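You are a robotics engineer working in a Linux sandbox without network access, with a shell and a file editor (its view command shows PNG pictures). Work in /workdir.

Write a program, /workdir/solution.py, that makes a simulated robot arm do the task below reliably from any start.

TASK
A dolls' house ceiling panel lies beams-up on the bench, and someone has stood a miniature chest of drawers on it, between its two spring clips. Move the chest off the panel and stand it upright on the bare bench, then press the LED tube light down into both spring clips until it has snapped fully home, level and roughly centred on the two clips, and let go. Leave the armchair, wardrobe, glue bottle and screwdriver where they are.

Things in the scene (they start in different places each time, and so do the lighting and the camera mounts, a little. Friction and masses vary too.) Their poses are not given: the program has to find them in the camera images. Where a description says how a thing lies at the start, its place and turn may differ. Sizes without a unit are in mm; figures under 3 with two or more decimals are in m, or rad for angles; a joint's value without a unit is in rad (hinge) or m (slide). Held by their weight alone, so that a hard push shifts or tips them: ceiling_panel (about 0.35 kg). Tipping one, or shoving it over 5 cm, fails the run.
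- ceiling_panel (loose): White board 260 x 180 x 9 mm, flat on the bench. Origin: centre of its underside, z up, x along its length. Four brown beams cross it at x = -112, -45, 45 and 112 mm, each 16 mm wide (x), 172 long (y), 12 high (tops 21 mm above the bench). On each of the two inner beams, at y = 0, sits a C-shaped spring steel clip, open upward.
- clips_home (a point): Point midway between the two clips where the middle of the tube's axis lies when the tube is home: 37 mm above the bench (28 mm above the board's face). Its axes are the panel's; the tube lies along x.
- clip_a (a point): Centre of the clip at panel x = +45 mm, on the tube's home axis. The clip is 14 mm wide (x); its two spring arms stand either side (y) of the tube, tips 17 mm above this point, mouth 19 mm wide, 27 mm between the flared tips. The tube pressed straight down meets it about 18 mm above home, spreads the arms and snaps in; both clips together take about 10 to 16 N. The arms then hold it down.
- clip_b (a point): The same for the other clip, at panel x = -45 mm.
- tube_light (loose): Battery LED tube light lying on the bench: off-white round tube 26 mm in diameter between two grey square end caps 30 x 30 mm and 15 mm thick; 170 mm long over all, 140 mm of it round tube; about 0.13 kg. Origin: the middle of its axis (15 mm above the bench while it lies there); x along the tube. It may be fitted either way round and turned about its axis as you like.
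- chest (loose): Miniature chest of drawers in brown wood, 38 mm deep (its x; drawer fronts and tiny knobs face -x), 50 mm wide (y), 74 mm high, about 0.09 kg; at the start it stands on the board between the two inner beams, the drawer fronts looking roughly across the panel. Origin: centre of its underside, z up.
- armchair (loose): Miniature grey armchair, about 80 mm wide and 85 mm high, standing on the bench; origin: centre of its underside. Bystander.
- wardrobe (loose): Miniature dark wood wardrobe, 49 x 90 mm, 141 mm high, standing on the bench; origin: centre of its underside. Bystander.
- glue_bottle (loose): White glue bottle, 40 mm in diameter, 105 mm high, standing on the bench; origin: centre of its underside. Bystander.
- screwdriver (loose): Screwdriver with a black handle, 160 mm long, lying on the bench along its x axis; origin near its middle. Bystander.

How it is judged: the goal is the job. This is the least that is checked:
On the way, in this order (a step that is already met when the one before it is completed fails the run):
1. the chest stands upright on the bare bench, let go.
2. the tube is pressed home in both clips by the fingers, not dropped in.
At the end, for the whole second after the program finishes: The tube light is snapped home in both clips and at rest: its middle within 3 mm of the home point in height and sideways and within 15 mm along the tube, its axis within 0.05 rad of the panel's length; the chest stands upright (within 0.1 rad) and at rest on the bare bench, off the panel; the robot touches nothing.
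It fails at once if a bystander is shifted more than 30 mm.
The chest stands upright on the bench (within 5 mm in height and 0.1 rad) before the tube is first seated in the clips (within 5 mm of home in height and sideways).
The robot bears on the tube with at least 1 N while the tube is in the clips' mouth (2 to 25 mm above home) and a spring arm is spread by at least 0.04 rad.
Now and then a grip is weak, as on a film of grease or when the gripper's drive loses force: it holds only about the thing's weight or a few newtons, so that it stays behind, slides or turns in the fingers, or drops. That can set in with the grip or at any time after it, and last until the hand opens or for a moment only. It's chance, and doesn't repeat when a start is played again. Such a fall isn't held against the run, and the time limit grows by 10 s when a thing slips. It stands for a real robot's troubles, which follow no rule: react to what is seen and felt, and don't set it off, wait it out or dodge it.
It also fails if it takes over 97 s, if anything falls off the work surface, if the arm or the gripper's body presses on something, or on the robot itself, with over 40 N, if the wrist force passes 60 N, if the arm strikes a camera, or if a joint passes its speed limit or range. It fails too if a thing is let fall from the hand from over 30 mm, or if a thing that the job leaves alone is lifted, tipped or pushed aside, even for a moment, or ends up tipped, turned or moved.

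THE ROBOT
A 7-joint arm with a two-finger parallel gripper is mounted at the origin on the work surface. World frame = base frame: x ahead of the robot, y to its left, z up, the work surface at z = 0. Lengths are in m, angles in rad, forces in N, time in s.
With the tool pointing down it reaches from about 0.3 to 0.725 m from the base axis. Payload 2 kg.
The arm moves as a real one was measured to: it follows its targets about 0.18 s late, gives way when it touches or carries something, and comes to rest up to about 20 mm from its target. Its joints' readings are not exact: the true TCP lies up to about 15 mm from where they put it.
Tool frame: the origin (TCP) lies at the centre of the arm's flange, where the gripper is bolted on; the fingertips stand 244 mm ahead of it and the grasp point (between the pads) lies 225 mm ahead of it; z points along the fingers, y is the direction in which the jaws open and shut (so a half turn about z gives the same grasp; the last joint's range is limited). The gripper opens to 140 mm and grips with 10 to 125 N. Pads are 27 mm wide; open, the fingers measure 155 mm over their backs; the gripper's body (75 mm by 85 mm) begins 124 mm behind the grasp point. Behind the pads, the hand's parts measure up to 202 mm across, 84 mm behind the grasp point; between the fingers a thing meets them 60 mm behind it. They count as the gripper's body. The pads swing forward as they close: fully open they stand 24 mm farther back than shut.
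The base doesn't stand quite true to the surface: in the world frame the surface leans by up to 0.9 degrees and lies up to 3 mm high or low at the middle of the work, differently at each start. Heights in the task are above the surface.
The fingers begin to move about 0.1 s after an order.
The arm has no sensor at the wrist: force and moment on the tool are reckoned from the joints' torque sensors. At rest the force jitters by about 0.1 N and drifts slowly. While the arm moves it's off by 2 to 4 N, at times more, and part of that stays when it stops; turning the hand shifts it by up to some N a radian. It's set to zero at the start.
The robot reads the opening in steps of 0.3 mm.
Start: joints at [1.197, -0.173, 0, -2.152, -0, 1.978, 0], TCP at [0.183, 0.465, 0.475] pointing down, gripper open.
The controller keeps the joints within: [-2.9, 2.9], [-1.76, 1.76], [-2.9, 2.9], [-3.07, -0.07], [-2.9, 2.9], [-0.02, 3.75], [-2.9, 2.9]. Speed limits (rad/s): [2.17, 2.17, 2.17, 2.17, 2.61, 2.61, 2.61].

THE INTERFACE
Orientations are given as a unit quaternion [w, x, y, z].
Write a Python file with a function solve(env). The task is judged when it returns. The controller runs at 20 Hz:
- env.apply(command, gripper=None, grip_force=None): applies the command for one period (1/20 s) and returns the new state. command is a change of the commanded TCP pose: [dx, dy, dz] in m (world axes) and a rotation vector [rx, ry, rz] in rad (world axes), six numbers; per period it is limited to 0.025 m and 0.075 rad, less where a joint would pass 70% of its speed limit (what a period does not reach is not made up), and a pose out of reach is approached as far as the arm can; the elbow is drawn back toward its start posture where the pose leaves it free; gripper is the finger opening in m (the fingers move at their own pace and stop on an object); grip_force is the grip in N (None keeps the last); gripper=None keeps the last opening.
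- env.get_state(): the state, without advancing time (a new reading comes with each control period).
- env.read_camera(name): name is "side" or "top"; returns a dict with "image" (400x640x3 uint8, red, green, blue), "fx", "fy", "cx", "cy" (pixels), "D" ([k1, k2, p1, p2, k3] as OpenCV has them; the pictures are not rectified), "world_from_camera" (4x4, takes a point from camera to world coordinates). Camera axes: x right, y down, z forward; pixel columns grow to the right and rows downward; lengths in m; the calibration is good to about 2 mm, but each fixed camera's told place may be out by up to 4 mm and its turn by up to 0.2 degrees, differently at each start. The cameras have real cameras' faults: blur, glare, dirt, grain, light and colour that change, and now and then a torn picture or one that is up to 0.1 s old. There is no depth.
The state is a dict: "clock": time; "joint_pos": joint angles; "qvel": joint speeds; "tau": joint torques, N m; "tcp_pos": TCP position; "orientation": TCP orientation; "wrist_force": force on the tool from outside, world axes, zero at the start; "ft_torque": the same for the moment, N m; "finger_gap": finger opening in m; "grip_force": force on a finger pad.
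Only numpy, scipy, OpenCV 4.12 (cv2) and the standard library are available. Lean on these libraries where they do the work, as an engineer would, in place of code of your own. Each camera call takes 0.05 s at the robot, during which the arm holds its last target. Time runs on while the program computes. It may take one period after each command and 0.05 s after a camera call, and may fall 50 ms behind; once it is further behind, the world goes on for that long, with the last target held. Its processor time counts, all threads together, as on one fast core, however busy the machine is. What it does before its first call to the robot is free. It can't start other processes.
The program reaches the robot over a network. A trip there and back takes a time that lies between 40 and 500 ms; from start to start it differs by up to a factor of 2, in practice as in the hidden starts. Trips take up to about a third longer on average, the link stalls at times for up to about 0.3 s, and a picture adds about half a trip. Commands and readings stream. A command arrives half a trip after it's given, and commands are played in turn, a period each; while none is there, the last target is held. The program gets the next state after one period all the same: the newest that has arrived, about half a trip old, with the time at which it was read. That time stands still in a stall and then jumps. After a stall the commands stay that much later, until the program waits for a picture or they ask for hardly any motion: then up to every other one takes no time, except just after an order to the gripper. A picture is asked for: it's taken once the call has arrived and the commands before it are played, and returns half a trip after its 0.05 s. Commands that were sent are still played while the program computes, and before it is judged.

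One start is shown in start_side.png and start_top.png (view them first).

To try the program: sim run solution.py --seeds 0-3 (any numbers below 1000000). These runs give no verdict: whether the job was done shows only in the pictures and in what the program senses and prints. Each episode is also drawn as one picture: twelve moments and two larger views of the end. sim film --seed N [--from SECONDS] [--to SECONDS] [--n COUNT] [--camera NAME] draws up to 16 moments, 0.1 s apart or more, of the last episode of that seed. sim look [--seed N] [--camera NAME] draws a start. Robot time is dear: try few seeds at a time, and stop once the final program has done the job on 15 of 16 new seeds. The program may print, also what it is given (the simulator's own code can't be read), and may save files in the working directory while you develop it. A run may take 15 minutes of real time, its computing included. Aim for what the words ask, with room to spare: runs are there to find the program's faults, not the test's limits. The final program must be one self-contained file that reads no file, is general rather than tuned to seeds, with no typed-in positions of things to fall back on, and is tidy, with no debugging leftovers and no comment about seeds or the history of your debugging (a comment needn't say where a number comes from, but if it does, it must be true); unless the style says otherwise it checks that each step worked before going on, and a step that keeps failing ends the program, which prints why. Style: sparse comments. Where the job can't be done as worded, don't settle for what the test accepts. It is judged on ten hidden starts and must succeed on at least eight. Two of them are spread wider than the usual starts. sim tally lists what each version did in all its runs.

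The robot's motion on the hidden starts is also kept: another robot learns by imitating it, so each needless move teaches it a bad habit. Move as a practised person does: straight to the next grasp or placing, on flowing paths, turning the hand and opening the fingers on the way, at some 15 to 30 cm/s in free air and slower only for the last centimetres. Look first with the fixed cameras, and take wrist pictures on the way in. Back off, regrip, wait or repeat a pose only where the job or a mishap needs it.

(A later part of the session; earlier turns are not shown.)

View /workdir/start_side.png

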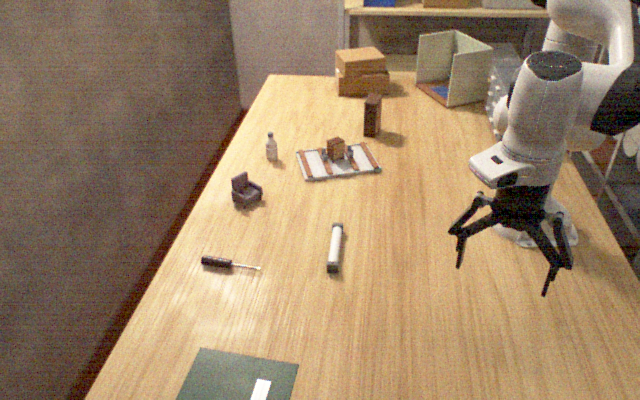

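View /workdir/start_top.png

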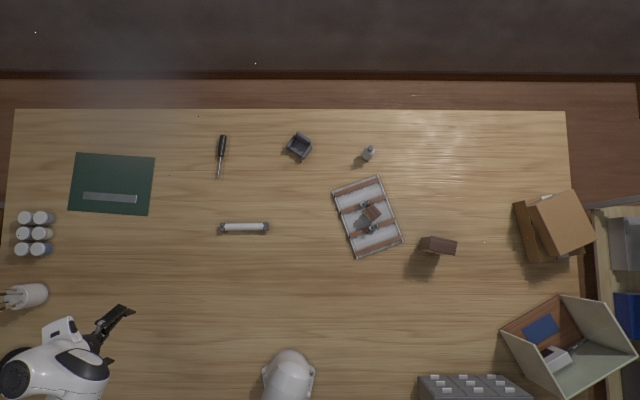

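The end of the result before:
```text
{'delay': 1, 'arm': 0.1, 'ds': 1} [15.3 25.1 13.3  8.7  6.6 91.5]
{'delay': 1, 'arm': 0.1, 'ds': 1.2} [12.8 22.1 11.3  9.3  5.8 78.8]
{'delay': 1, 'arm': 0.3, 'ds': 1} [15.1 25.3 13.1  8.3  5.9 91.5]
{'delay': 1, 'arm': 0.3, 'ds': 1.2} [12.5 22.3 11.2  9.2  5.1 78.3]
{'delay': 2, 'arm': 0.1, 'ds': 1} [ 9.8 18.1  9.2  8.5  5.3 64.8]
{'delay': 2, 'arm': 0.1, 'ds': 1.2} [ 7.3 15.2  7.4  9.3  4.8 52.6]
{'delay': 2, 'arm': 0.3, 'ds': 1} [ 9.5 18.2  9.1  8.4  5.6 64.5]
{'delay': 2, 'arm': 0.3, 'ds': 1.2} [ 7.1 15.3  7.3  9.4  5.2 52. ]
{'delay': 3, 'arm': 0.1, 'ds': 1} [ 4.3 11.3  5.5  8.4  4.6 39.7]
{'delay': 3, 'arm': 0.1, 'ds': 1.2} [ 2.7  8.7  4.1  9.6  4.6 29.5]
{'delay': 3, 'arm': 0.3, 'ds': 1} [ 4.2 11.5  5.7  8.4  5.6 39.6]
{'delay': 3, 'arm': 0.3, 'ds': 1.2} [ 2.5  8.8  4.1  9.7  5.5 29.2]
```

```bash
cd /workdir; cat > pl2.py <<'E'
from plant import *
for key in(41393,42585):
  L=load(key);st=[x for x in L['steps'] if x[0]['clock']<13]
  for kw in [dict(delay=d,arm=a,ds=ds) for d in(3,4,5) for a in(.1,.4) for ds in(.8,1,1.25)]:
    rig=Rig();rig.x=L['scene'][0].copy();a=Arm(Env(**kw),rig);E=[]
    for s,p,T,*_ in st: a.step(p);E.append(twist_between(rig.flange(s),rig.flange(a.state)))
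    print(kw,(np.sqrt(np.mean(np.square(E),0))*1e3).round(1))
E
OMP_NUM_THREADS=1 python3 pl2.py
```

```text
{'delay': 3, 'arm': 0.1, 'ds': 0.8} [ 7.  14.1  7.6  7.8  5.2 51.1]
{'delay': 3, 'arm': 0.1, 'ds': 1} [ 4.3 11.2  5.6  8.1  4.5 39.4]
{'delay': 3, 'arm': 0.1, 'ds': 1.25} [ 2.8  7.9  3.9  9.6  4.5 27. ]
{'delay': 3, 'arm': 0.4, 'ds': 0.8} [ 7.2 14.3  7.9  7.6  8.5 51.6]
{'delay': 3, 'arm': 0.4, 'ds': 1} [ 4.2 11.5  5.9  8.3  7.1 39.4]
{'delay': 3, 'arm': 0.4, 'ds': 1.25} [ 2.2  8.2  4.  10.   6.5 26.6]
{'delay': 4, 'arm': 0.1, 'ds': 0.8} [ 2.7  7.8  4.7  7.8  4.6 29.2]
{'delay': 4, 'arm': 0.1, 'ds': 1} [ 2.7  5.7  3.8  8.3  4.6 22.6]
{'delay': 4, 'arm': 0.1, 'ds': 1.25} [ 6.   4.8  4.8 10.   5.1 23.8]
{'delay': 4, 'arm': 0.4, 'ds': 0.8} [ 4.   8.1  5.8  7.9  9.  31.1]
{'delay': 4, 'arm': 0.4, 'ds': 1} [ 3.3  5.9  4.7  8.8  7.8 24.5]
{'delay': 4, 'arm': 0.4, 'ds': 1.25} [ 6.1  4.9  5.3 10.9  7.4 25.2]
{'delay': 5, 'arm': 0.1, 'ds': 0.8} [ 5.5  5.5  5.7  8.   5.  25.6]
{'delay': 5, 'arm': 0.1, 'ds': 1} [ 7.9  6.8  6.8  9.1  5.4 32.3]
{'delay': 5, 'arm': 0.1, 'ds': 1.25} [11.3  9.4  9.1 10.7  6.6 44.3]
{'delay': 5, 'arm': 0.4, 'ds': 0.8} [ 6.6  5.7  6.8  8.4  9.4 29.5]
{'delay': 5, 'arm': 0.4, 'ds': 1} [ 8.4  6.8  7.5  9.7  8.1 35. ]
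{'delay': 5, 'arm': 0.4, 'ds': 1.25} [11.5  9.3  9.5 11.9  8.1 46.3]
{'delay': 3, 'arm': 0.1, 'ds': 0.8} [ 5.   9.1  5.7  6.9  4.4 12.9]
{'delay': 3, 'arm': 0.1, 'ds': 1} [2.9 5.8 3.7 7.5 4.3 7.4]
{'delay': 3, 'arm': 0.1, 'ds': 1.25} [1.9 3.1 2.8 8.9 4.7 6.1]
{'delay': 3, 'arm': 0.4, 'ds': 0.8} [ 5.2  9.4  6.3  7.8  7.9 26. ]
{'delay': 3, 'arm': 0.4, 'ds': 1} [ 3.   6.2  4.3  8.6  7.4 20.4]
{'delay': 3, 'arm': 0.4, 'ds': 1.25} [ 2.   3.6  3.3  9.8  7.4 17.1]
{'delay': 4, 'arm': 0.1, 'ds': 0.8} [2.2 3.7 4.6 6.9 4.3 7. ]
{'delay': 4, 'arm': 0.1, 'ds': 1} [ 2.6  5.1  4.4  7.5  4.5 10.4]
{'delay': 4, 'arm': 0.1, 'ds': 1.25} [ 4.7  8.7  5.7  9.   5.3 16.5]
{'delay': 4, 'arm': 0.4, 'ds': 0.8} [ 3.3  5.2  5.9  8.5  8.3 25.1]
{'delay': 4, 'arm': 0.4, 'ds': 1} [ 3.4  6.1  5.4  9.   8.1 23.2]
{'delay': 4, 'arm': 0.4, 'ds': 1.25} [ 5.2  9.2  6.4 10.   8.  25. ]
{'delay': 5, 'arm': 0.1, 'ds': 0.8} [ 5.1 10.   7.3  7.2  5.1 17. ]
{'delay': 5, 'arm': 0.1, 'ds': 1} [ 6.8 13.1  8.2  7.6  5.4 22.3]
{'delay': 5, 'arm': 0.1, 'ds': 1.25} [ 8.9 17.2 10.   9.1  6.3 28.7]
{'delay': 5, 'arm': 0.4, 'ds': 0.8} [ 6.  10.9  8.6  9.2  8.8 30.5]
{'delay': 5, 'arm': 0.4, 'ds': 1} [ 7.5 13.7  9.1  9.5  8.7 32.1]
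{'delay': 5, 'arm': 0.4, 'ds': 1.25} [ 9.6 17.6 10.6 10.3  8.8 36.7]
```

```bash
cd /workdir; cat > pl3.py <<'E'
from plant import *
from multiprocessing import Pool
import itertools
def run(P):
  lead,mu,gain,n,mj,eps=P
  S.ease=(lambda t:(lambda u:u**3*(10-15*u+6*u*u))(np.clip(t,0,1))) if mj else (lambda t:.5-.5*np.cos(np.pi*np.clip(t,0,1)))
  class A(Arm):
    def step(self,pose,push=0,yielding=False):
        frames = joint_frames(self.rig.joints(self.state))
        actual, goal = frames[-1], tip_frame(pose) @ TO_FLANGE
        speed = twist_between(self.trail[-1], goal) / PERIOD
        acc=(speed-self.speed)/PERIOD;self.speed=speed
        self.trail.append(goal)
        error=np.median([twist_between(actual,self.trail[0]),twist_between(actual,self.trail[-3]),np.zeros(6)],0)
        J = jacobian(frames, actual[:3, 3]);inverse = np.linalg.pinv(J)
        self.trim=np.clip(self.trim+gain*np.clip(error,-TRIM_LIMIT/2,TRIM_LIMIT/2),-TRIM_LIMIT,TRIM_LIMIT)
        torque = IMBALANCE + FRICTION * np.tanh(inverse @ (0.4 * speed + error) / eps)
        offset = (J @ np.linalg.solve(JOINT_SPRINGS + J.T @ HAND_SPRINGS @ J, torque) - J @ self.rig["joints"]+ lead * speed + mu*acc*[1,1,1,.3,.3,.3]+self.trim)
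        move = twist_between(self.command, displaced(goal, offset))
        move /= max(1, np.linalg.norm(move[:3]) / 0.024, np.linalg.norm(move[3:]) / 0.073,abs(inverse @ move / JOINT_STEP).max())
        self.command, self.pose = displaced(self.command, move), np.array(pose)
        self.state = self.env.apply(move);self.log.append(twist_between(tip_frame(pose),self.tip()))
  out=[]
  for kw in(dict(delay=3,ds=1.2),dict(delay=4,ds=.9),dict(delay=5,ds=1)):
    a=A(Env(arm=.15,**kw),Rig());a.speed=np.zeros(6);a.log=[];a.trail=deque([a.trail[0]]*n,n);R=[]
    for g,h in[((.58,.18,.06,-.3,0),.12),((.42,0,.05,.6,0),.11),((.54,-.18,.003,1.5,0),.12),((.58,.18,.058,-.3,0),.08),((.5,-.2,.058,.2,0),.11)]:
        g=np.array(g);a.travel(([(at_height(a.pose,h),FAST)] if a.pose[2]<h else [])+[(at_height(g,h),FAST),(g,NEAR)])
        for _ in range(16):a.step(g)
        E=np.array(a.log[-17:])*1e3;lat=np.linalg.norm(E[:,:2],axis=1)
        R.append([lat[:5].max(),lat[5:9].max(),lat[9:].max(),-E[:,2].min(),abs(E[6:,2]).max()])
    out.append(np.mean(R,0))
  return P,np.mean(out,0).round(1),np.array(out)[:,1].round(1)
if __name__=='__main__':
  G=[(l,m,g,n,mj,.003) for l in(0,.06,.12) for m in(0,.012,.025) for g in(0,.06) for n in(9,) for mj in(0,1)]
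  for r in Pool(4).map(run,G):print(*r)
E
OMP_NUM_THREADS=1 python3 pl3.py
```

```text
(0, 0, 0, 9, 0, 0.003) [2.8 3.8 3.  3.7 3.7] [4.2 3.7 3.5]
(0, 0, 0, 9, 1, 0.003) [3.6 4.1 3.1 3.9 4. ] [4.4 4.4 3.7]
(0, 0, 0.06, 9, 0, 0.003) [3.5 3.5 3.  4.1 4.1] [3.2 3.1 4.1]
(0, 0, 0.06, 9, 1, 0.003) [4.9 4.2 3.4 4.7 4.7] [3.4 4.3 4.9]
(0, 0.012, 0, 9, 0, 0.003) [5.1 4.4 3.7 0.9 5.1] [4.5 4.2 4.4]
(0, 0.012, 0, 9, 1, 0.003) [3.8 4.4 3.1 1.2 5.5] [4.3 4.4 4.6]
(0, 0.012, 0.06, 9, 0, 0.003) [6.1 4.4 3.8 1.4 4.8] [4.4 3.5 5.3]
(0, 0.012, 0.06, 9, 1, 0.003) [5.  4.1 3.4 1.5 4.9] [3.6 3.8 5. ]
(0, 0.025, 0, 9, 0, 0.003) [ 9.2  2.9  2.5  1.7 10.7] [3.5 2.4 2.8]
(0, 0.025, 0, 9, 1, 0.003) [ 5.5  2.7  2.   2.  10.6] [2.9 2.4 2.8]
(0, 0.025, 0.06, 9, 0, 0.003) [10.7  3.5  3.   2.8 10.4] [2.9 2.9 4.7]
(0, 0.025, 0.06, 9, 1, 0.003) [ 7.   3.5  3.1  3.  10. ] [2.9 2.7 4.9]
(0.06, 0, 0, 9, 0, 0.003) [2.8 2.6 1.8 5.9 5.7] [2.4 2.8 2.7]
(0.06, 0, 0, 9, 1, 0.003) [3.9 3.3 2.1 6.7 6.1] [2.8 3.6 3.4]
(0.06, 0, 0.06, 9, 0, 0.003) [3.4 3.1 2.3 6.4 6.3] [2.8 3.1 3.3]
(0.06, 0, 0.06, 9, 1, 0.003) [5.  4.2 2.9 7.3 6.7] [3.3 4.5 4.7]
(0.06, 0.012, 0, 9, 0, 0.003) [3.5 2.3 1.9 0.5 1.6] [2.5 2.2 2.3]
(0.06, 0.012, 0, 9, 1, 0.003) [3.6 2.6 1.8 0.6 1.6] [2.6 2.6 2.6]
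(0.06, 0.012, 0.06, 9, 0, 0.003) [4.8 2.6 2.1 0.8 1.8] [2.3 2.5 3. ]
(0.06, 0.012, 0.06, 9, 1, 0.003) [4.8 3.1 2.4 0.9 2. ] [2.5 3.3 3.6]
(0.06, 0.025, 0, 9, 0, 0.003) [7.6 2.1 1.8 1.1 6.9] [2.2 1.8 2.4]
(0.06, 0.025, 0, 9, 1, 0.003) [5.3 2.4 1.8 1.5 6.7] [2.  2.5 2.7]
(0.06, 0.025, 0.06, 9, 0, 0.003) [9.2 2.9 2.5 1.9 6.7] [2.6 2.4 3.7]
(0.06, 0.025, 0.06, 9, 1, 0.003) [6.8 3.1 2.7 2.4 6.3] [2.9 3.  3.3]
(0.12, 0, 0, 9, 0, 0.003) [ 3.7  2.4  2.  10.7  9.1] [1.7 2.7 2.9]
(0.12, 0, 0, 9, 1, 0.003) [ 4.7  2.9  2.3 12.4  9.4] [1.9 3.4 3.4]
(0.12, 0, 0.06, 9, 0, 0.003) [ 4.6  3.6  3.1 11.3  9.7] [2.8 3.8 4.2]
(0.12, 0, 0.06, 9, 1, 0.003) [ 6.2  4.2  3.4 13.1  9.9] [3.  4.3 5.1]
(0.12, 0.012, 0, 9, 0, 0.003) [3.1 2.  1.6 5.3 3.5] [1.1 2.5 2.5]
(0.12, 0.012, 0, 9, 1, 0.003) [4.3 2.4 1.8 6.4 3.5] [1.4 2.7 3.2]
(0.12, 0.012, 0.06, 9, 0, 0.003) [4.6 2.9 2.3 5.6 3.7] [1.9 3.  3.7]
(0.12, 0.012, 0.06, 9, 1, 0.003) [5.8 3.4 2.6 6.9 4. ] [2.4 3.4 4.5]
(0.12, 0.025, 0, 9, 0, 0.003) [6.8 2.4 1.8 4.1 3.2] [1.5 2.8 2.8]
(0.12, 0.025, 0, 9, 1, 0.003) [5.9 3.  2.1 6.1 3.3] [1.9 3.6 3.4]
(0.12, 0.025, 0.06, 9, 0, 0.003) [8.4 3.1 2.3 4.4 3.2] [2.1 3.2 4. ]
(0.12, 0.025, 0.06, 9, 1, 0.003) [7.2 3.1 2.3 6.5 3.4] [1.7 3.8 4. ]
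```

```bash
cd /workdir; cat > part2.py <<'E'


# ---------------------------------------------------------------- the scene

PANEL_HALF, TUBE_HALF = (0.13, 0.09), (0.085, 0.015)
FLAT_STEPS = (0.002, 0.002, 0.025)
# Ways the chest can rest: pitch, roll and the height of its centre.
CHEST_RESTS = [(0, 0, 0.037), (np.pi / 2, 0, 0.019), (0, np.pi / 2, 0.025)]


class Scene:
    """Frames of the panel, the tube and the chest, and the room left by everything else."""

    def __init__(self, rig):
        self.rig, self.turns, self.room = rig, {}, None

    def __getitem__(self, name):
        T = self.turns[name].copy()
        T[:3, 3] = self.rig[name]
        return T

    def __setitem__(self, name, T):
        self.turns[name] = T
        self.rig[name][:] = T[:3, 3]

    def on_bench(self, x, height=0.0):
        _, along_x, along_y = self.rig["bench"]
        return frame((x[0], x[1], self.rig.bench(x) + height), 0, -along_x, along_y) @ frame((0, 0, 0), x[2])

    def home(self, above=0.0):
        return self["panel"] @ frame((0, 0, HOME + above))

    def off_panel(self, points=GRID):
        return beyond(self["panel"], PANEL_HALF, points)

    def backdrop(self, eye):
        return panel_model(self["panel"], eye)

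    def hand_mask(self, state, eye):
        return skipped(hand_model(self.rig.flange(state), state["finger_gap"], eye))

    def survey(self, views):
        """Find everything in the top and side views, with the arm out of the way."""
        plan = whiteness(views, 0.016)
        guess = self.spot("panel", plan, PANEL_TEMPLATES, WORKSPACE, 3.0)
        middle = [(SKIP, box((0, 0, 0.046), (0.066, 0.11, 0.074)))]
        self.locate("panel", views, lambda T, eye: panel_model(T, eye) + posed(T, middle), guess, 0.0)
        if self.room is not None:
            self.find_fallen_chest(views)
            self.find_fallen_tube(views)
            return
        guess = self.spot("tube", plan, TUBE_TEMPLATES, WORKSPACE & (self.off_panel() > 0.01), 1.2)
        self.locate("tube", views, tube_model, guess, 0.015, self.backdrop)
        between_beams = carry(self["panel"], lattice(0.018, 0.072) + (0, 0, BOARD_TOP))
        self.choose("chest", views, chest_model, chest_guesses(views, between_beams, CHEST_RESTS[0]), 3)
        known = (self.off_panel() < 0.02) | (beyond(self["tube"], TUBE_HALF) < 0.025)
        self.room = ndimage.distance_transform_edt(~clutter(views, known)) * CELL

    @staticmethod
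    def spot(name, plan, bank, allowed, least):
        (guess, score), = peaks(responses(plan, bank), allowed, 1)
        if score < least:
            raise Mishap(f"the {name} is not to be seen")
        return guess

    def locate(self, name, views, model, guess, height, under=None):
        """Fit a thing that lies flat on the bench in each view, and tie the views together."""
        top, side = (fit([view], lambda x, eye: model(self.on_bench(x, height), eye), guess, FLAT_STEPS, under)
                     for view in views)
        self.turns[name] = self.on_bench(0.7 * top + 0.3 * side)
        places = [(view, self.on_bench(x, height)[:3, 3]) for view, x in zip(views, (top, side))]
        if abs(top[2] - side[2]) > 0.1 or not self.rig.anchor(name, places, height):
            raise Mishap(f"the cameras disagree about the {name}")

    def ranked(self, views, model, frames):
        """(gain, frame) pairs, best first."""
        clips = posed(self["panel"], CLIPS)
        gain = gains(views, [lambda eye, T=T: model(T, eye) + clips for T in frames], self.backdrop, frames, model)
        return [(gain[k], frames[k]) for k in np.argsort(-gain)]

    def refined(self, views, model, T, freedoms):
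        """The frame fitted in x, y and yaw, and with six freedoms in height and tilt too."""
        clips, axes = posed(self["panel"], CLIPS), [0, 1, 5, 2, 3, 4][:freedoms]

        def moved(x):
            return displaced(T, np.bincount(axes, x, 6))

        steps = np.array([0.002] * 3 + [0.05] * 3)[axes]
        return moved(fit(views, lambda x, eye: model(moved(x), eye), 0 * steps, steps, self.backdrop, 7, over=clips))

    def choose(self, name, views, model, guesses, freedoms):
        gain, T = self.ranked(views, model, [self.refined(views, model, T, freedoms) for T in guesses])[0]
        self.adopt(name, views, T, gain)

    def adopt(self, name, views, T, gain):
        if gain < 0.25:
            raise Mishap(f"the {name} is not to be seen")
        self.turns[name], place = T, T[:3, 3].copy()
        self.rig.anchor(name, [(view, place) for view in views], place[2] - self.rig.bench(place))

    def find_fallen_chest(self, views):
        dark = np.max([cv2.GaussianBlur(view.plan(0.03)[..., 1:].sum(2), (0, 0), 1.6) for view in views], 0)
        near = np.linalg.norm(GRID[..., :2] - self.rig["chest"][:2], axis=2) < 0.22
        place = lowest(dark, WORKSPACE & near & (self.room > 0.015))
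        on_panel = self.off_panel(place) < 0.03
        floor = self.rig.bench(place)
        guesses = [T for lift in ((0, BOARD_TOP, 0.021) if on_panel else (0,)) for rest in CHEST_RESTS
                   for T in chest_guesses(views, lattice(0.021, 0.021) + place + (0, 0, floor + lift), rest)]
        freedoms = 6 if on_panel else 3
        fitted = [self.refined(views, chest_model, T, freedoms) for _, T in self.ranked(views, chest_model, guesses)[:4]]
        T = self.ranked(views, chest_model, fitted)[0][1]
        ends = [T, T @ frame((0, 0, 0), 0, np.pi), T @ frame((0, 0, 0.009), 0, np.pi)]
        self.choose("chest", views, chest_model, ends[:2 if abs(T[2, 2]) > 0.8 else 3], freedoms)

    def find_fallen_tube(self, views):
        top = views[0]
        plan = top.plan(0.02)
        scores = responses(plan[..., 2], GLASS_TEMPLATES) - responses(plan[..., 0], CAP_TEMPLATES)
        guesses = peaks(scores, WORKSPACE & (self.room > 0), 3)
        guesses += peaks(responses(whiteness(views, 0.016), TUBE_TEMPLATES), WORKSPACE & (self.off_panel() > 0.01), 1)
        found = []
        for (x, y, yaw), _ in guesses:
            place = np.array([x, y, 0.02])
            if self.off_panel(place) > 0.09:
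                T = self.refined(views, tube_model, self.on_bench((x, y, yaw), 0.015), 3)
            else:
                ray = (top.eye - place) / (top.eye[2] - place[2])
                frames = [frame(place + ray * (self.rig.bench(place) + height - place[2]), yaw, pitch)
                          for height in (0.015, 0.025, 0.035, 0.045, 0.055, 0.066)
                          for pitch in (0, -0.12, 0.12, -0.26, 0.26)]
                T = self.refined(views, tube_model, self.ranked(views, tube_model, frames)[0][1], 6)
            found += self.ranked(views, tube_model, [T])
        gain, T = max(found, key=lambda pair: pair[0])
        self.adopt("tube", views, T, gain)

    def sight_hand(self, view, state, held=()):
        """Correct the filter by the wrist's cap from above, or by the gripper from the side."""
        T, above = self.rig.flange(state), view.name == "top"

        def model(x, eye):
            shifted = frame(view.across @ x) @ T
            return posed(shifted, WRIST_CAP) if above else hand_model(shifted, state["finger_gap"], eye, held)

        mark = (0, 0, WRIST_TOP if above else 0.12)
        x = fit([view], model, (0, 0), (0.002, 0.002), None if above else self.backdrop, 10)
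        pixel = view.project(carry(T, mark) + view.across @ x)
        return self.rig.sight(view, lambda: carry(self.rig.flange(state), mark), pixel, 0.3)

    def chest_parked(self):
        T = self["chest"]
        return T[2, 2] > 0.97 and self.off_panel(T[:3, 3]) > 0.04 and beyond(self["tube"], TUBE_HALF, T[:3, 3]) > 0.05

    def chest_stands(self, view, state):
        """Whether the side view shows the chest upright where it was put."""
        start = np.r_[self.rig["chest"][:2], heading(self["chest"])]
        mask = self.hand_mask(state, view.eye)

        def model(x, eye):
            return chest_model(self.on_bench(x, CHEST[2] / 2), eye)

        x = fit([view], model, start, (0.002, 0.002, 0.07), self.backdrop, 5, slack=5, over=mask)
        gain, = gains([view], [lambda eye: model(x, eye)], self.backdrop, mask)
        return np.linalg.norm(x[:2] - start[:2]) < 0.01 and abs(x[2] - start[2]) < 0.3 and gain > 0.4

    def track_panel(self, view, state, tube, least):
        """Follow the panel in the side view if it has been nudged by more than a least distance."""
        mask = skipped(tube + chest_model(self["chest"], view.eye)) + self.hand_mask(state, view.eye)
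        start = np.r_[self.rig["panel"][:2], heading(self["panel"])]
        x = fit([view], lambda x, eye: panel_model(self.on_bench(x), eye), start, FLAT_STEPS, None, 6, over=mask)
        if np.linalg.norm((x - start) * (1, 1, 0.1)) > least:
            self["panel"] = self.on_bench(x)

    def track_tube(self, view, state, base, guesses):
        """Fit (along, up, pitch) of the tube in the xz plane of a frame; None if it is not there."""
        mask = self.hand_mask(state, view.eye)

        def model(x, eye):
            return tube_model(base @ slid(x), eye)

        gain = gains([view], [lambda eye, x=x: model(x, eye) for x in guesses], self.backdrop, mask)
        x = fit([view], model, guesses[gain.argmax()], FLAT_STEPS, self.backdrop, over=mask)
        return x if gains([view], [lambda eye: model(x, eye)], self.backdrop, mask)[0] > 0.15 else None

    def seating(self):
        """Whether the tube is "home", "engaged" with the clips so that it only needs pressing, or neither."""
        T = np.linalg.inv(self.home()) @ self["tube"]
        along, aside, up = T[:3, 3]
        if abs(aside) > 0.006 or abs(T[1, 0]) > 0.08 or not -0.006 < up < MOUTH + 0.007:
            return None
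        if up < 0.0055 and abs(T[2, 0]) < 0.07:
            return "home"
        return "engaged" if abs(along) < 0.01 or up < 0.012 else None

    def free_spot(self, eye, elbow_room):
        """Bare bench for the chest, on the way to the tube and in sight of the side camera."""
        chest, tube, places = self.rig["chest"][:2], self.rig["tube"][:2], GRID[..., :2]
        line = (tube - eye[:2]) / np.linalg.norm(tube - eye[:2])
        shortfalls = [0.075 - self.off_panel(), 0.09 - beyond(self["tube"], TUBE_HALF), elbow_room - self.room,
                      0.37 - RADIUS, RADIUS - 0.66, 0.25 * (0.1 - abs((places - tube) @ (-line[1], line[0])))]
        path = 1.3 * np.linalg.norm(places - chest, axis=2) + np.linalg.norm(places - tube, axis=2)
        return lowest(path + 20 * np.maximum(shortfalls, 0).sum(0), WORKSPACE)

    def headroom(self, start, end, reach, mind_chest):
        """Height of what stands under the hand, or under a thing reaching out of it, between two poses."""
        path = np.linspace(start, end, 20)
        points = np.vstack([path[:, :2] + d * np.c_[np.cos(path[:, 3]), np.sin(path[:, 3])]
                            for d in np.linspace(-reach, reach, 5)])
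        top = CLIP_TOP
        if mind_chest and np.linalg.norm(points - self.rig["chest"][:2], axis=1).min() < 0.09:
            top = max(top, carry(self["chest"], CORNERS * CHEST)[:, 2].max() - self.rig.bench(self.rig["chest"]))
        if lookup(self.room, points).min() < 0.04:
            top = TALLEST
        return top + max(self.rig.bench(start), self.rig.bench(end))


# ---------------------------------------------------------------- the arm

PERIOD = 0.05
# The arm behaves as these springs with dry friction (N m); the commands are offset to cancel it.
JOINT_SPRINGS = np.diag([40.0, 30, 50, 25, 35, 25, 10])
HAND_SPRINGS = np.diag([400.0, 400, 400, 15, 15, 15])
FRICTION = np.array([0.3, 0.85, 0.3, 0.9, 0.62, 0.42, 0.42])
IMBALANCE = np.array([0, -1.35, -0.15, 1.3, 0, -0.2, 0])
LAG, INERTIA = 0.08, np.repeat([0.014, 0.004], 3)
TRIM_LIMIT = np.repeat([0.006, 0.02], 3)
JOINT_STEP = 0.66 * PERIOD * np.array([2.17] * 4 + [2.61] * 3)
FAST, NEAR, CREEP, TURNING = 0.29, 0.2, 0.035, 1.15


def progress(t, length):
    """Share of a move done at time t: a smooth start, a cruise and a smooth stop."""
    ramp = min(0.6, length / 2)

    def run(time):
        u = np.clip(time / ramp, 0, 1)
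        return ramp * u ** 3 * (1 - u / 2) + max(time - ramp, 0)

    return (run(t) - run(t - length + ramp)) / (length - ramp)


def duration(change, speed):
    distance, angle = np.linalg.norm(change[:3]), np.linalg.norm(change[3:])
    cruise = max(distance / speed, angle / TURNING)
    return max(cruise + min(cruise, 0.6), 2.5 * np.sqrt(distance), 1.2 * np.sqrt(angle), 0.2)


def at_height(pose, z):
    return np.r_[pose[:2], z, pose[3:]]


class Arm:
    def __init__(self, env, rig):
        self.env, self.rig, self.state = env, rig, env.get_state()
        self.command = joint_frames(START)[-1]
        self.pose = np.r_[self.tip()[:3, 3], heading(self.tip()), 0]
        self.trail, self.forces = deque([], 9), deque([0.0] * 20, 20)
        self.speed, self.trim = np.zeros(6), np.zeros(6)
        self.gap, self.squeeze, self.held, self.weight = 0.14, 30.0, None, 0.0
        self.halt()

    def tip(self):
        return self.rig.flange(self.state) @ frame((0, 0, TIP))

    def picture(self, name):
        view = View(name, self.env.read_camera(name), self.rig)
        self.state = self.env.get_state()
        return view

    def step(self, pose, push=0.0, yielding=False):
        """One period toward a pose. A yielding hand does not fight what holds it off that pose."""
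        frames = joint_frames(self.rig.joints(self.state))
        actual, goal = frames[-1], flange_frame(pose)
        speed = twist_between(self.trail[-1], goal) / PERIOD
        acceleration = np.clip((speed - self.speed) / PERIOD, -TRIM_LIMIT * 200, TRIM_LIMIT * 200)
        self.trail.append(goal)
        # The arm runs late, so only what lies outside the span of its recent goals counts as error.
        early, late = twist_between(actual, self.trail[0]), twist_between(actual, self.trail[-3])
        error = np.median([early, late, np.zeros(6)], 0) * (not yielding)
        if abs(early - late).max() < 0.003:
            self.trim = np.clip(self.trim + 0.08 * error, -TRIM_LIMIT, TRIM_LIMIT)
        else:
            self.trim *= 0.98
        J = jacobian(frames, actual[:3, 3])
        inverse = np.linalg.pinv(J)
        torque = (IMBALANCE + FRICTION * np.tanh(inverse @ (0.4 * speed + error) / 0.003)
                  + jacobian(frames, carry(actual, (0, 0, TIP)))[2] * (self.weight - push))
        offset = J @ (np.linalg.solve(JOINT_SPRINGS + J.T @ HAND_SPRINGS @ J, torque) - self.rig["joints"])
        move = twist_between(self.command, displaced(goal, offset + LAG * speed + INERTIA * acceleration + self.trim))
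        move /= max(1, np.linalg.norm(move[:3]) / 0.024, np.linalg.norm(move[3:]) / 0.073,
                    abs(inverse @ move / JOINT_STEP).max())
        self.command, self.pose, self.speed = displaced(self.command, move), np.array(pose), speed
        self.state = self.env.apply(move, gripper=self.gap, grip_force=self.squeeze)
        self.forces.append(self.state["wrist_force"][2])
        if self.held and self.state["finger_gap"] < self.held - 0.009:
            raise Mishap("the thing slipped out of the fingers")

    def resistance(self):
        forces = list(self.forces)
        return np.mean(forces[-2:]) - np.median(forces[:-5])

    def halt(self):
        """Make the height the hand has reached its target."""
        self.pose[2], self.speed = self.tip()[2, 3], np.zeros(6)
        self.trail.extend([flange_frame(self.pose)] * 9)

    def travel(self, legs, stop_at=12.0):
        """Flow through (pose, speed) legs, each starting before the last has ended. True if stopped by contact."""
        start = last = self.pose.copy()
        plan, end, length = [], 0.0, 0.0
        for pose, speed in legs:
            before, length = length, duration(pose - last, speed)
            begin = end - min(0.5 * before, 0.5 * length, 0.4)
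            plan.append((pose - last, begin, length))
            last, end = pose, begin + length
        for t in np.arange(PERIOD, end + PERIOD, PERIOD):
            self.step(start + sum(change * progress(t - begin, length) for change, begin, length in plan))
            if self.speed[2] < -0.002 and self.pose[2] < last[2] + 0.05 and self.resistance() > stop_at:
                self.halt()
                return True
        return False

    def settle(self, within, periods=14):
        for _ in range(periods):
            miss = twist_between(self.tip(), tip_frame(self.pose))
            if np.linalg.norm(miss[:3]) < within and np.linalg.norm(miss[3:]) < 12 * within:
                return
            if self.resistance() > 6:
                self.halt()
                return
            self.step(self.pose)

    def shut(self, squeeze):
        self.gap, self.squeeze = 0.0, squeeze
        self.step(self.pose)

    def confirm_grip(self, width, weight):
        gaps = [1.0, 1.0]
        for _ in range(30):
            gaps.append(self.state["finger_gap"])
            if gaps[-2] - gaps[-1] < 0.001 and gaps[-1] < width + 0.006 and self.state["grip_force"] > 0.7 * self.squeeze:
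                break
            self.step(self.pose, yielding=True)
        if not width - 0.009 < gaps[-1] < width + 0.006:
            raise Mishap(f"the fingers closed to {gaps[-1] * 1000:.0f} mm instead of {width * 1000:.0f}")
        self.held, self.weight = gaps[-1], weight

    def let_go(self, gap):
        clear = min(self.state["finger_gap"] + 0.008, gap - 0.002)
        self.gap, self.held, self.weight = gap, None, 0.0
        for _ in range(30):
            self.step(self.pose, yielding=True)
            if self.state["finger_gap"] > clear:
                return
        raise Failure("the fingers do not open")


def wrist_choice(yaw, place, near):
    """The yaw, up to half turns, that is nearest another and within the last joint's range."""
    options = nearest_half_turn(yaw, near) + np.pi * np.array([0, -1, 1])
    options = options[abs(options - np.arctan2(place[1], place[0])) < 2.3]
    return options[abs(options - near).argmin()]


# ---------------------------------------------------------------- the job

HOVER = MOUTH + 0.016
SEATING_FORCE = 17.0


class Job:
    def __init__(self, env):
        self.rig = Rig()
        self.arm, self.scene = Arm(env, self.rig), Scene(self.rig)
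        self.side_eye, self.in_hand, self.chest_seen = None, None, False

    def say(self, text):
        print(f"{self.arm.state['clock']:.1f} s: {text}")

    def run(self):
        for attempt in range(8):
            try:
                if attempt:
                    self.stand_back()
                self.survey()
                if not self.scene.chest_parked():
                    self.park_chest()
                if self.scene.seating() != "home":
                    self.fit_tube()
                self.arm.travel([(at_height(self.arm.pose, max(self.arm.pose[2], 0.12)), FAST)])
                self.say("the chest stands on the bench and the tube is home")
                return
            except Mishap as mishap:
                self.say(mishap)
        raise Failure("too many mishaps")

    def survey(self):
        views = [self.arm.picture("top"), self.arm.picture("side")]
        first = self.scene.room is None
        self.scene.survey(views)
        self.side_eye, self.chest_seen = views[1].eye, True
        if first:
            self.scene.sight_hand(views[1], self.arm.state)

    def stand_back(self):
        """Open the hand and draw it in toward the base, out of both cameras' way."""
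        arm = self.arm
        if self.scene.room is None:
            return
        if self.in_hand:
            self.rig[self.in_hand][:2], self.in_hand = arm.tip()[:2, 3], None
        arm.halt()
        arm.let_go(np.clip(arm.state["finger_gap"] + 0.012, 0.06, 0.14))
        azimuth = np.arctan2(arm.pose[1], arm.pose[0])
        lookout = np.r_[0.29 * np.cos(azimuth), 0.29 * np.sin(azimuth), 0.2, arm.pose[3], 0]
        if np.linalg.norm(lookout - arm.pose) > 0.02:
            arm.travel([(at_height(arm.pose, max(arm.pose[2], 0.15)), FAST), (lookout, FAST)])
            arm.settle(0.01)

    def route(self, goal, clearance, reach=0.03):
        """Legs up and over whatever is on the way, to a point above the goal."""
        pose = self.arm.pose
        height = self.scene.headroom(pose, goal, reach, self.in_hand != "chest") + clearance
        rise = [(at_height(pose, height), FAST)] if pose[2] < height - 0.005 else []
        return rise + [(at_height(goal, height), FAST)]

    def chest_grasp(self):
        """The hand's pose on the chest, the width it grips, and how far it will turn the chest toward upright."""
        T = self.scene["chest"]
        centre, up = T[:3, 3], T[:3, 2]
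        across = np.argmin(3 * abs(T[2, :2]) + abs(self.scene["panel"][:3, 0] @ T[:3, :2]))
        yaw = wrist_choice(np.arctan2(T[1, across], T[0, across]) + np.pi / 2, centre, self.arm.pose[3])
        ahead = np.array([np.cos(yaw), np.sin(yaw), 0])
        turn = np.clip(np.arctan2(up @ ahead, up[2]), -np.pi / 2, np.pi / 2)
        wrist = centre + 0.35 * np.sin(turn / 2) * ahead
        cramped = lookup(self.scene.room, np.linspace(centre, wrist, 6)[2:]).min() < 0.07
        if abs(turn) > 0.6 and (cramped or not 0.38 < np.hypot(*wrist[:2]) < 0.7):
            turn = 0.0
        pose = np.r_[centre + (0.011 if up[2] > -0.5 else -0.011) * up, yaw, turn / 2]
        pose[:3] += tip_frame(pose)[:3, 2] * (retreat(CHEST[across]) + 0.005 * (abs(up[2]) < 0.7))
        return pose, CHEST[across], turn

    def park_chest(self):
        arm, scene = self.arm, self.scene
        grasp, width, turn = self.chest_grasp()
        standing = scene["chest"][2, 2] > 0.85
        arm.gap = width + 0.034
        arm.travel(self.route(grasp, 0.03) + [(grasp, NEAR)], stop_at=8.0)
        arm.settle(0.005)
        arm.shut(30.0)
        scene.sight_hand(arm.picture("top"), arm.state)
        arm.confirm_grip(width, 0.9)
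        view = arm.picture("side")
        scene.sight_hand(view, arm.state, skipped(chest_model(scene["chest"], view.eye)))
        grip = np.linalg.inv(arm.tip()) @ scene["chest"]
        grip[1, 3], self.in_hand, self.chest_seen = 0, "chest", False

        spot = scene.free_spot(self.side_eye, 0.11 if standing else 0.25)
        if standing:
            yaw = (grasp[3] + self.tube_yaw()) / 2
        else:
            yaw = wrist_choice(np.arctan2(spot[1], spot[0]) + np.pi / 2, spot, grasp[3])
        place = np.r_[0, 0, 0, yaw, -turn / 2]
        corners = carry(tip_frame(place) @ grip, CORNERS * CHEST)
        hang = -corners[:, 2].min()
        place[:3] = np.r_[spot[:2] - corners.mean(0)[:2], self.rig.bench(spot) + hang]
        legs = self.route(place, 0.018 + max(hang, 0.035))
        legs += [(at_height(place, place[2] + 0.004), NEAR), (at_height(place, place[2] - 0.02), CREEP)]
        if not arm.travel(legs, stop_at=3.0):
            arm.halt()
        scene["chest"], self.in_hand = arm.tip() @ grip, None
        arm.let_go(width + 0.026)
        if not standing or not scene.chest_parked():
            raise Mishap("the chest had fallen; checking how it stands now")

    def fitting_yaw(self, near):
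        return wrist_choice(heading(self.scene["panel"]), self.rig["panel"], near)

    def tube_yaw(self):
        """The way round to grip the tube that turns the wrist least, there and on to the clips."""
        now = self.arm.pose[3]
        yaws = [wrist_choice(heading(self.scene["tube"]), self.rig["tube"], now + d) for d in (-0.5, 0.5)]
        return min(yaws, key=lambda yaw: abs(yaw - now) + abs(yaw - self.fitting_yaw(yaw)))

    def grip_plane(self):
        return self.arm.tip() @ frame((0, 0, 0), 0, 0, np.pi)

    def grasp_tube(self):
        """Grip the tube at its middle; returns its (along, up, pitch) from the fingertips."""
        arm, scene = self.arm, self.scene
        T, yaw = scene["tube"], self.tube_yaw()
        pitch = -np.arcsin(T[2, 0]) * np.sign(np.cos(yaw - heading(T)))
        depth = 0.011 if T[2, 3] - self.rig.bench(T[:3, 3]) < 0.033 else 0.013
        grasp = np.r_[T[:3, 3] - (0, 0, depth + retreat(TUBE_WIDTH)), yaw, pitch]
        astride = np.linalg.norm((grasp - arm.pose)[:2]) < 0.012
        arm.gap = 0.05 if astride else 0.06
        arm.travel(([] if astride else self.route(grasp, 0.025)) + [(grasp, NEAR)], stop_at=8.0)
        arm.settle(0.004)
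        arm.shut(60.0)
        if not self.chest_seen:
            if not scene.chest_stands(arm.picture("side"), arm.state):
                raise Mishap("the chest is not standing where it was put")
            self.chest_seen = True
        arm.confirm_grip(TUBE_WIDTH, 1.3)
        along, _, up = local(self.grip_plane(), self.rig["tube"])
        self.in_hand = "tube"
        return np.array([along, up, 0.0])

    def over_clips(self, grip, above):
        """The hand's pose that holds the tube level over the clips, with the fingers between them."""
        pose = np.r_[0, 0, 0, self.fitting_yaw(self.arm.pose[3]), -np.clip(grip[2], -0.6, 0.6)]
        offset = carry(frame((0, 0, 0), *pose[3:]), (np.clip(grip[0], -0.018, 0.018), 0, grip[1]))
        pose[:3] = self.scene.home(above)[:3, 3] - offset
        return pose

    def bring_to_clips(self, grip):
        """Carry the tube over the clips, look at hand, panel and tube, and lower it onto them."""
        arm, scene = self.arm, self.scene
        hover = self.over_clips(grip, HOVER)
        arm.travel(self.route(hover, 0.035 - grip[1], TUBE_HALF[0]) + [(hover, NEAR)])
        arm.settle(0.003, 6)
        scene.sight_hand(arm.picture("top"), arm.state)
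        view = arm.picture("side")
        tube = tube_model(self.grip_plane() @ slid(grip), view.eye)
        scene.sight_hand(view, arm.state, tube)
        scene.track_panel(view, arm.state, tube, least=0.003)
        guesses = [grip + (0, 0, pitch) for pitch in (0, -0.15, 0.15, -0.35, 0.35, -0.6, 0.6)]
        seen = scene.track_tube(view, arm.state, self.grip_plane(), guesses)
        if seen is not None:
            grip = seen * (1, 1, abs(seen[2]) > 0.04)
        hover = self.over_clips(grip, HOVER)
        if np.linalg.norm(hover[:2] - arm.tip()[:2, 3]) > 0.004 or grip[2]:
            arm.travel([(hover, NEAR)])
            arm.settle(0.002)
        arm.travel([(self.over_clips(grip, MOUTH - 0.001), NEAR)])
        return grip

    def press(self, grip):
        """Bear down until the tube is seated, or the hand is too deep for the tube to have kept its place in it."""
        arm = self.arm
        seat, rest = self.over_clips(grip, 0.0)[2], np.median(arm.forces)
        heights, push = deque([np.inf] * 4, 4), 0.0
        while push < 38:
            push += 1.3 if push < 8 or heights[-1] < 0.005 else 0.55
            arm.step(arm.pose, push, yielding=True)
            heights.append(arm.tip()[2, 3] - seat)
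            still = heights[0] - heights[-1] < 0.001
            force = min(list(arm.forces)[-2:]) - rest
            if heights[-1] < -0.008 or still and force > (SEATING_FORCE if heights[-1] < 0.005 else 26):
                break
        push = max(force, 0)
        arm.pose[:2] = arm.tip()[:2, 3]
        arm.halt()
        for share in (0.5, 0.2, 0):
            arm.step(arm.pose, share * push, yielding=True)

    def fit_tube(self):
        arm, scene = self.arm, self.scene
        for _ in range(4):
            grip = self.grasp_tube()
            if not scene.seating():
                grip = self.bring_to_clips(grip)
            if abs(grip[0]) < 0.026:
                self.press(grip)
            self.in_hand = None
            arm.let_go(0.05)
            view = arm.picture("side")
            scene.track_panel(view, arm.state, tube_model(scene.home(0.005), view.eye), least=0.0)
            guesses = np.array([(0, 0, 0), (0, MOUTH, 0), (0, MOUTH / 2, 0.2), (0, MOUTH / 2, -0.2)])
            seen = scene.track_tube(view, arm.state, scene.home(), guesses)
            if seen is None or not -0.006 < seen[1] < MOUTH + 0.007:
                raise Mishap("the tube is not in the clips")
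            scene["tube"] = scene.home() @ slid(seen)
            if scene.seating() == "home":
                return
            self.say(f"the tube stands {seen[1] * 1000:.0f} mm proud of home")
        raise Failure("the tube does not snap home")


def solve(env):
    try:
        Job(env).run()
    except Failure as failure:
        print("giving up:", failure)
E
python3 - <<'E'
s=open('part2.py').read()
s=s.replace('''        clips = posed(self["panel"], CLIPS)
        gain = gains(views, [lambda eye, T=T: model(T, eye) + clips for T in frames], self.backdrop, frames, model)
''','''        gain = gains(views, [lambda eye, T=T: model(T, eye) for T in frames], self.backdrop, posed(self["panel"], CLIPS))
''').replace('''        self.adopt(name, views, T, gain)

    def adopt''','''        self.adopt(name, views, T, gain)

    def adopt''')
open('part2.py','w').write(s)
s=open('part1.py').read()
def rep(a,b):
    global s
    assert a in s,a
    s=s.replace(a,b)
rep("BOARD_TOP, HOME, MOUTH = 0.009, 0.037, 0.018","BOARD_TOP, HOME, MOUTH, CLIP_TOP, TALLEST = 0.009, 0.037, 0.018, 0.054, 0.141")
rep('''def tip_frame(pose):''','''def displaced(T, twist):
    moved = T.copy()
    moved[:3, :3] = cv2.Rodrigues(twist[3:])[0] @ T[:3, :3]
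    moved[:3, 3] += twist[:3]
    return moved


def slid(x):
    """The frame of (along, up, pitch) in a vertical plane."""
    return frame((x[0], 0, x[1]), 0, x[2])


def tip_frame(pose):''')
rep('''def finger_link''','''def flange_frame(pose):
    return tip_frame(pose) @ frame((0, 0, -TIP))


def finger_link''')
rep("def __init__(self, view, parts, under=None, margin=6):","def __init__(self, view, parts, under=None, over=(), margin=6):")
rep('''        self.ground = np.zeros(np.array(self.image.shape[:2]) * self.FINE, np.uint8)
        self.ground = self.draw(under(view.eye) if under else [])
''','''        self.ground, self.hidden = np.zeros(np.array(self.image.shape[:2]) * self.FINE, np.uint8), False
        self.hidden = self.draw(over) > 0
        self.ground = self.draw(under(view.eye) if under else [])
''')
rep('''                start += len(points)
''','''                start += len(points)
        labels[self.hidden] = SKIP
''')
rep("under=None, rounds=8, slack=30.0):","under=None, rounds=8, slack=30.0, over=()):")
rep('''    """Gauss-Newton fit of model(x, eye); x is held to its start within about `slack` steps."""''','''    """Gauss-Newton fit of model(x, eye), before the parts under(eye) and behind the parts over.

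    x is held to its start within about `slack` steps.
    """''')
rep("Patch(view, model(x, view.eye), under)","Patch(view, model(x, view.eye), under, over)")
rep("def gains(views, models, under=None):","def gains(views, models, under, over):")
rep("under, margin=4)","under, over, margin=4)")
a=s.index("def templates(");b=s.index("def beyond(")
s=s[:a]+'''def templates(paint, reach, count):
    """Kernels for `count` yaws over a half turn; paint(|x|, |y|) gives the weights in the thing's frame."""
    n = int(reach / CELL)
    ticks = (np.arange(6 * n + 3) - 3 * n - 1) * CELL / 3
    points = np.stack(np.meshgrid(ticks, ticks, [0], indexing="ij"), -1)[:, :, 0]
    bank = []
    for yaw in np.arange(count) * np.pi / count:
        x, y, _ = abs(local(frame((0, 0, 0), yaw), points)).transpose(2, 0, 1)
        kernel = cv2.resize(paint(x, y).astype(np.float32), (2 * n + 1,) * 2, interpolation=cv2.INTER_AREA)
        bank.append(kernel / np.linalg.norm(kernel))
    return bank


def balanced(tone, mask):
    return (tone - tone[mask].mean()) * mask


def paint_panel(x, y):
    beams = ((abs(x - 0.112) < 0.008) | (abs(x - 0.045) < 0.008)) & (y < 0.086)
    return balanced((x < 0.13) & (y < 0.09) & ~beams, (x < 0.145) & (y < 0.105) & (x > 0.033))


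def paint_tube(x, y):
    return balanced(1.0 * ((x < 0.07) & (y < 0.013)) + ((x < 0.085) & (y < 0.014)), (x < 0.1) & (y < 0.03))


PANEL_TEMPLATES = templates(paint_panel, 0.18, 30)
TUBE_TEMPLATES = templates(paint_tube, 0.105, 24)
GLASS_TEMPLATES = templates(lambda x, y: 0.5 * ((x < 0.066) & (y < 0.009)), 0.09, 36)
CAP_TEMPLATES = templates(lambda x, y: (abs(x - 0.0775) < 0.005) & (y < 0.011), 0.09, 36)


def whiteness(views, height):
    plan = sum(view.plan(height) for view in views) / len(views)
    return 2 * plan[..., 2] - plan[..., 0]


def responses(plan, bank):
    return np.array([cv2.filter2D(plan, -1, kernel) for kernel in bank])


def peaks(scores, allowed, count):
    """The best ((x, y, yaw), score) of a template bank's responses, some way apart."""
    best, found = np.where(allowed, scores.max(0), -np.inf), []
    for _ in range(count):
        i, j = np.unravel_index(best.argmax(), best.shape)
        found.append((np.r_[GRID[i, j, :2], scores[:, i, j].argmax() * np.pi / len(scores)], best[i, j]))
        best[np.linalg.norm(GRID - GRID[i, j], axis=2) < 0.025] = -np.inf
    return found


def lowest(field, allowed):
    return GRID[np.unravel_index(np.where(allowed, field, np.inf).argmin(), field.shape)]


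def lattice(x, y):
    return np.mgrid[-x:x + 1e-6:0.003, -y:y + 1e-6:0.003, 0:1].reshape(3, -1).T


def chest_guesses(views, places, rest):
    """Frames over some of the places where both views show a dark box and the outline of its uppermost face."""
    pitch, roll, height = rest
    size = abs(frame((0, 0, 0), 0, pitch, roll)[:3, :3]) @ (CHEST - (0.002, 0.002, 0.004))
    run = np.array([-0.35, 0, 0.35])
    rim = np.vstack([np.c_[run * 0 + side, run][:, ::order] for side in (-0.5, 0.5) for order in (1, -1)])
    outline = np.vstack([rim * size[:2] + offset * np.trunc(2 * rim) for offset in (-0.004, 0.004)])
    probes = np.vstack([np.c_[outline, np.full(24, height)], 0.6 * CORNERS * size])
    centres, yaws = places + (0, 0, height), np.arange(12) * np.pi / 12
    points = centres[:, None] + np.vstack([carry(frame((0, 0, 0), yaw), probes) for yaw in yaws])
    score = 0
    for view in views:
        tone = cv2.remap(np.log(view.image[..., 1] + 0.1), view.project(points).astype(np.float32), None,
                         cv2.INTER_LINEAR).reshape(len(centres), 12, -1)
        contrast = (tone[..., 12:24] - tone[..., :12]).reshape(len(centres), 12, 4, 3).mean(3)
        score = score + np.tanh(contrast / 0.4).mean(2) - 0.5 * tone[..., 24:].max(2)
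    first = score.max(0).argmax()
    second = max((np.arange(4, 9) + first) % 12, key=lambda k: score[:, k].max())
    return [frame(centres[score[:, k].argmax()], yaws[k], pitch, roll) for k in (first, second)]


'''+s[b:]
open('part1.py','w').write(s)
s=open('off.py').read()
s=s.replace("m0,g0=S.match,S.gains","m0,g0=S.peaks,S.gains").replace("float(r[1])","float(r[0][1])").replace("S.match,S.gains=m,g","S.peaks,S.gains=m,g")
open('off.py','w').write(s)
s=open('devtail.py').read()
s=s.replace("_miss=lambda","""_gains=gains
def gains(*a):
    r=_gains(*a)
    if len(r)==1:_ev('gain',r.round(2))
    return r
_miss=lambda""").replace("def _wrap(cls,name,show=lambda self,a,r:r):","def _wrap(cls,name,show=lambda self,a,r:r):").replace("round(heading(s[n]),2)","round(float(heading(s[n])),2)")
s=s.replace("for n in('side',): j.arm.picture(n)","pass")
open('devtail.py','w').write(s)
E
sh mk.sh; OMP_NUM_THREADS=1 python3 off.py | cut -d']' -f3- | awk 'NR%3==1';  sim run dev.py --seeds 3-4
```

```text
 [-0.0019  0.0282  0.046 ] -0.97 [10.5, 6.4] [2.18 1.35] 0.72
 [0.0035 0.0058 0.046 ] -1.47 [11.1, 5.2] [2.95 1.89] 0.63
 [ 0.0054 -0.0071  0.046 ] -0.17 [12.7, 5.0] [3.45 2.27] 0.6
 [-0.0035  0.0196  0.046 ] 1.43 [10.0, 6.0] [2.69 1.8 ] 0.69
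 [0.0018 0.0019 0.046 ] -0.04 [13.2, 6.1] [3.66 1.27] 0.78
 [-0.0005  0.0235  0.046 ] -0.11 [11.4, 5.0] [2.91 1.61] 0.59
 [-0.0025 -0.0027  0.046 ] -0.19 [11.4, 7.1] [3.35 2.08] 0.74
 [-0.0054  0.044   0.046 ] -1.47 [10.4, 6.7] [2.4  1.63] 0.63
 [-0.0058 -0.0092  0.046 ] -0.39 [11.4, 6.8] [2.97 1.56] 0.68
 [0.0069 0.0134 0.046 ] 0.05 [10.9, 6.3] [3.5  2.22] 0.68
 [0.0032 0.0285 0.046 ] 0.07 [8.4, 3.1] [2.84 1.76] 0.72
 [0.0027 0.0355 0.046 ] -1.3 [11.7, 7.4] [2.58 1.65] 0.64
seed 3: ran (18.45 s, 0.45 s of it while the program computed)
  peaks (forces smoothed over 0.04 s; joint_speed as a share of its limit): {'wrist_N': 21.64, 'joint_speed': 0.31}
  printed:
    17.1 s: the chest stands on the bench and the tube is home
    log 40962
    0.25 survey from 0.25 cpu 0.62 [('panel', array([ 0.545 , -0.1682, -0.0006]), 0.07, array([0., 0., 1.])), ('tube', array([0.5666, 0.1796, 0.015 ]), 0.57, array([0., 0., 1.])), ('chest', array([ 0.548 , -0.1622,  0.0454]), 0.16, array([0., 0., 1.]))]
    0.25 sight_hand from 0.25 cpu 0.07 ('side', True, array([ 1.3, -1.1]))
    4.13 travel from 0.25 cpu 0.17 (False, array([-4.8,  2.1,  2.7, -3.3,  9.5, -1.9]))
    4.23 settle from 4.13 cpu 0.01 (None, array([-4.4,  2. ,  0.1, -1.7, 11.1, -2.3]))
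    4.42 sight_hand from 4.42 cpu 0.01 ('top', True, array([ 1.9, -1.3]))
    4.62 confirm_grip from 4.42 cpu 0.01 (0.048825, 31.25148832798004)
    4.78 sight_hand from 4.78 cpu 0.04 ('side', True, array([ 0.9, -1.9]))
    4.78 free_spot from 4.78 cpu 0.01 [0.5 0.  0. ]
    7.03 travel from 4.78 cpu 0.11 (True, array([-0.2,  0.1,  0. , -2.2,  1.7,  4.9]))
    7.28 let_go from 7.03 cpu 0.01 (None, array([-0.2,  0.2, -0.1, -1.5,  1.6,  4.2]))
    9.38 travel from 7.28 cpu 0.1 (False, array([-2.9,  0.7,  6.6,  2.9, 10.1, -1.2]))
    9.47 settle from 9.38 cpu 0.01 (None, array([-3.1,  0.7,  1.8,  2.5, 11.1, -1. ]))
    9.73 gain [3.01]
    9.73 chest_stands from 9.73 cpu 0.02 (np.True_, array([ 0.0003,  0.0043, -0.009 ]))
    9.93 confirm_grip from 9.73 cpu 0.01 (0.022041, 60.164757929742336)
    9.93 grasp_tube from 7.28 cpu 0.15 [0.0006 0.0093 0.    ]
    12.38 travel from 9.93 cpu 0.11 (False, array([-0.2,  3.8, 13.1, -1.8, -1.8, -1.1]))
    12.63 settle from 12.38 cpu 0.01 (None, array([-2.3,  0.7,  0.1, -1.2,  8.3, -4.3]))
    12.84 sight_hand from 12.84 cpu 0.01 ('top', True, array([ 0.9, -0.4]))
    12.97 sight_hand from 12.97 cpu 0.03 ('side', True, array([ 1. , -0.8]))
    12.97 track_panel from 12.97 cpu 0.05 [ 0.0004 -0.003   0.001 ]
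    12.97 gain [3.03]
    12.97 track_tube from 12.97 cpu 0.04 [ 0.0002  0.0054 -0.0066]
    13.24 travel from 12.97 cpu 0.01 (False, array([-1.4,  4. , -2.9,  2.1,  4.8, -4.5]))
    13.34 settle from 13.24 cpu 0.0 (None, array([ 0.5,  1.2, -0.1,  1.4,  1.9, -2.8]))
    13.69 travel from 13.34 cpu 0.02 (False, array([ 1.2,  1.7,  7.1,  1.6, -3.5, -1.8]))
    15.89 press from 13.69 cpu 0.1 None
    16.14 let_go from 15.89 cpu 0.01 (None, array([ 2.7,  0.7, -0.3, 13.1, 13. ,  2.1]))
    16.28 track_panel from 16.28 cpu 0.05 [-0.0009  0.0058 -0.0005]
    16.28 gain [0.21]
    16.28 track_tube from 16.28 cpu 0.04 [-0.0057  0.0018 -0.0311]
    17.09 travel from 16.28 cpu 0.03 (False, array([  2.9,   1.1,  -2.6,   0.7, -10.3,   3.9]))
seed 4: ran (17.32 s, 0.52 s of it while the program computed)
  peaks (forces smoothed over 0.04 s; joint_speed as a share of its limit): {'wrist_N': 21.77, 'joint_speed': 0.22}
  printed:
    15.9 s: the chest stands on the bench and the tube is home
    log 42137
    0.28 survey from 0.28 cpu 0.68 [('panel', array([ 0.5663,  0.1061, -0.0012]), 2.83, array([0., 0., 1.])), ('tube', array([ 0.5256, -0.1817,  0.0151]), 2.48, array([-0.,  0.,  1.])), ('chest', array([0.5638, 0.0862, 0.0448]), 2.69, array([0., 0., 1.]))]
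    0.28 sight_hand from 0.28 cpu 0.03 ('side', True, array([0.2, 0.2]))
    3.52 travel from 0.28 cpu 0.13 (False, array([-3.6, -0.6,  4.7, -9.5,  4.9,  0.4]))
    3.57 settle from 3.52 cpu 0.0 (None, array([ -3.9,  -1.1,   1.4, -10.8,   7.3,   0.1]))
    3.78 sight_hand from 3.78 cpu 0.02 ('top', True, array([1.5, 0.5]))
    3.97 confirm_grip from 3.78 cpu 0.01 (0.048825, 31.286873817443848)
    4.36 sight_hand from 4.36 cpu 0.03 ('side', True, array([0.2, 1.6]))
    4.36 free_spot from 4.36 cpu 0.01 [ 0.62  -0.085  0.   ]
    6.66 travel from 4.36 cpu 0.11 (True, array([ 0.4,  0.8,  0. , -0.2,  1.4, -3.9]))
    6.9 let_go from 6.66 cpu 0.01 (None, array([ 0.7,  0.7,  0. ,  3.9, -0. , -5.9]))
    8.7 travel from 6.9 cpu 0.08 (False, array([-3.1, -0.7,  4.1, -4.9, 10.8, -1.1]))
    8.76 settle from 8.7 cpu 0.0 (None, array([-3.1, -0.5,  2.5, -4.4, 10.9, -1. ]))
    8.98 gain [1.65]
    8.98 chest_stands from 8.98 cpu 0.03 (np.True_, array([0.0007, 0.0023, 0.0061]))
    9.18 confirm_grip from 8.98 cpu 0.01 (0.02232, 60.29343668371439)
    9.18 grasp_tube from 6.9 cpu 0.14 [0.0008 0.0085 0.    ]
    11.43 travel from 9.18 cpu 0.1 (False, array([-2.4, -2.2,  6.4,  1.9,  2.9,  0. ]))
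    11.68 settle from 11.43 cpu 0.01 (None, array([-2.2,  0.6,  0.1,  2. ,  7.1,  3.6]))
    11.87 sight_hand from 11.87 cpu 0.01 ('top', True, array([ 0.8, -0.5]))
    12.03 sight_hand from 12.03 cpu 0.03 ('side', True, array([ 0. , -0.1]))
    12.03 track_panel from 12.03 cpu 0.06 [0.0004 0.001  0.0103]
    12.03 gain [0.72]
    12.03 track_tube from 12.03 cpu 0.04 [ 0.0014  0.0086 -0.0024]
    12.44 travel from 12.03 cpu 0.02 (False, array([ 0.5,  0.1,  7.8,  1.8, -1.2,  1. ]))
    14.63 press from 12.44 cpu 0.1 None
    14.89 let_go from 14.63 cpu 0.01 (None, array([  1.9,  -0.3,  -0.2, -10.6,  17.1,   4.2]))
    15.07 track_panel from 15.07 cpu 0.05 [-0.0013  0.0004  0.0153]
    15.07 gain [0.41]
    15.07 track_tube from 15.07 cpu 0.06 [ 0.0058  0.0002 -0.0205]
    15.93 travel from 15.07 cpu 0.05 (False, array([ 3.5,  0.1, -4.8,  0.3, -9.3, -3.4]))
seed 3 drawn, picture: /workdir/pics/film_18_3.png
seed 4 drawn, picture: /workdir/pics/film_18_4.png
2 run
```

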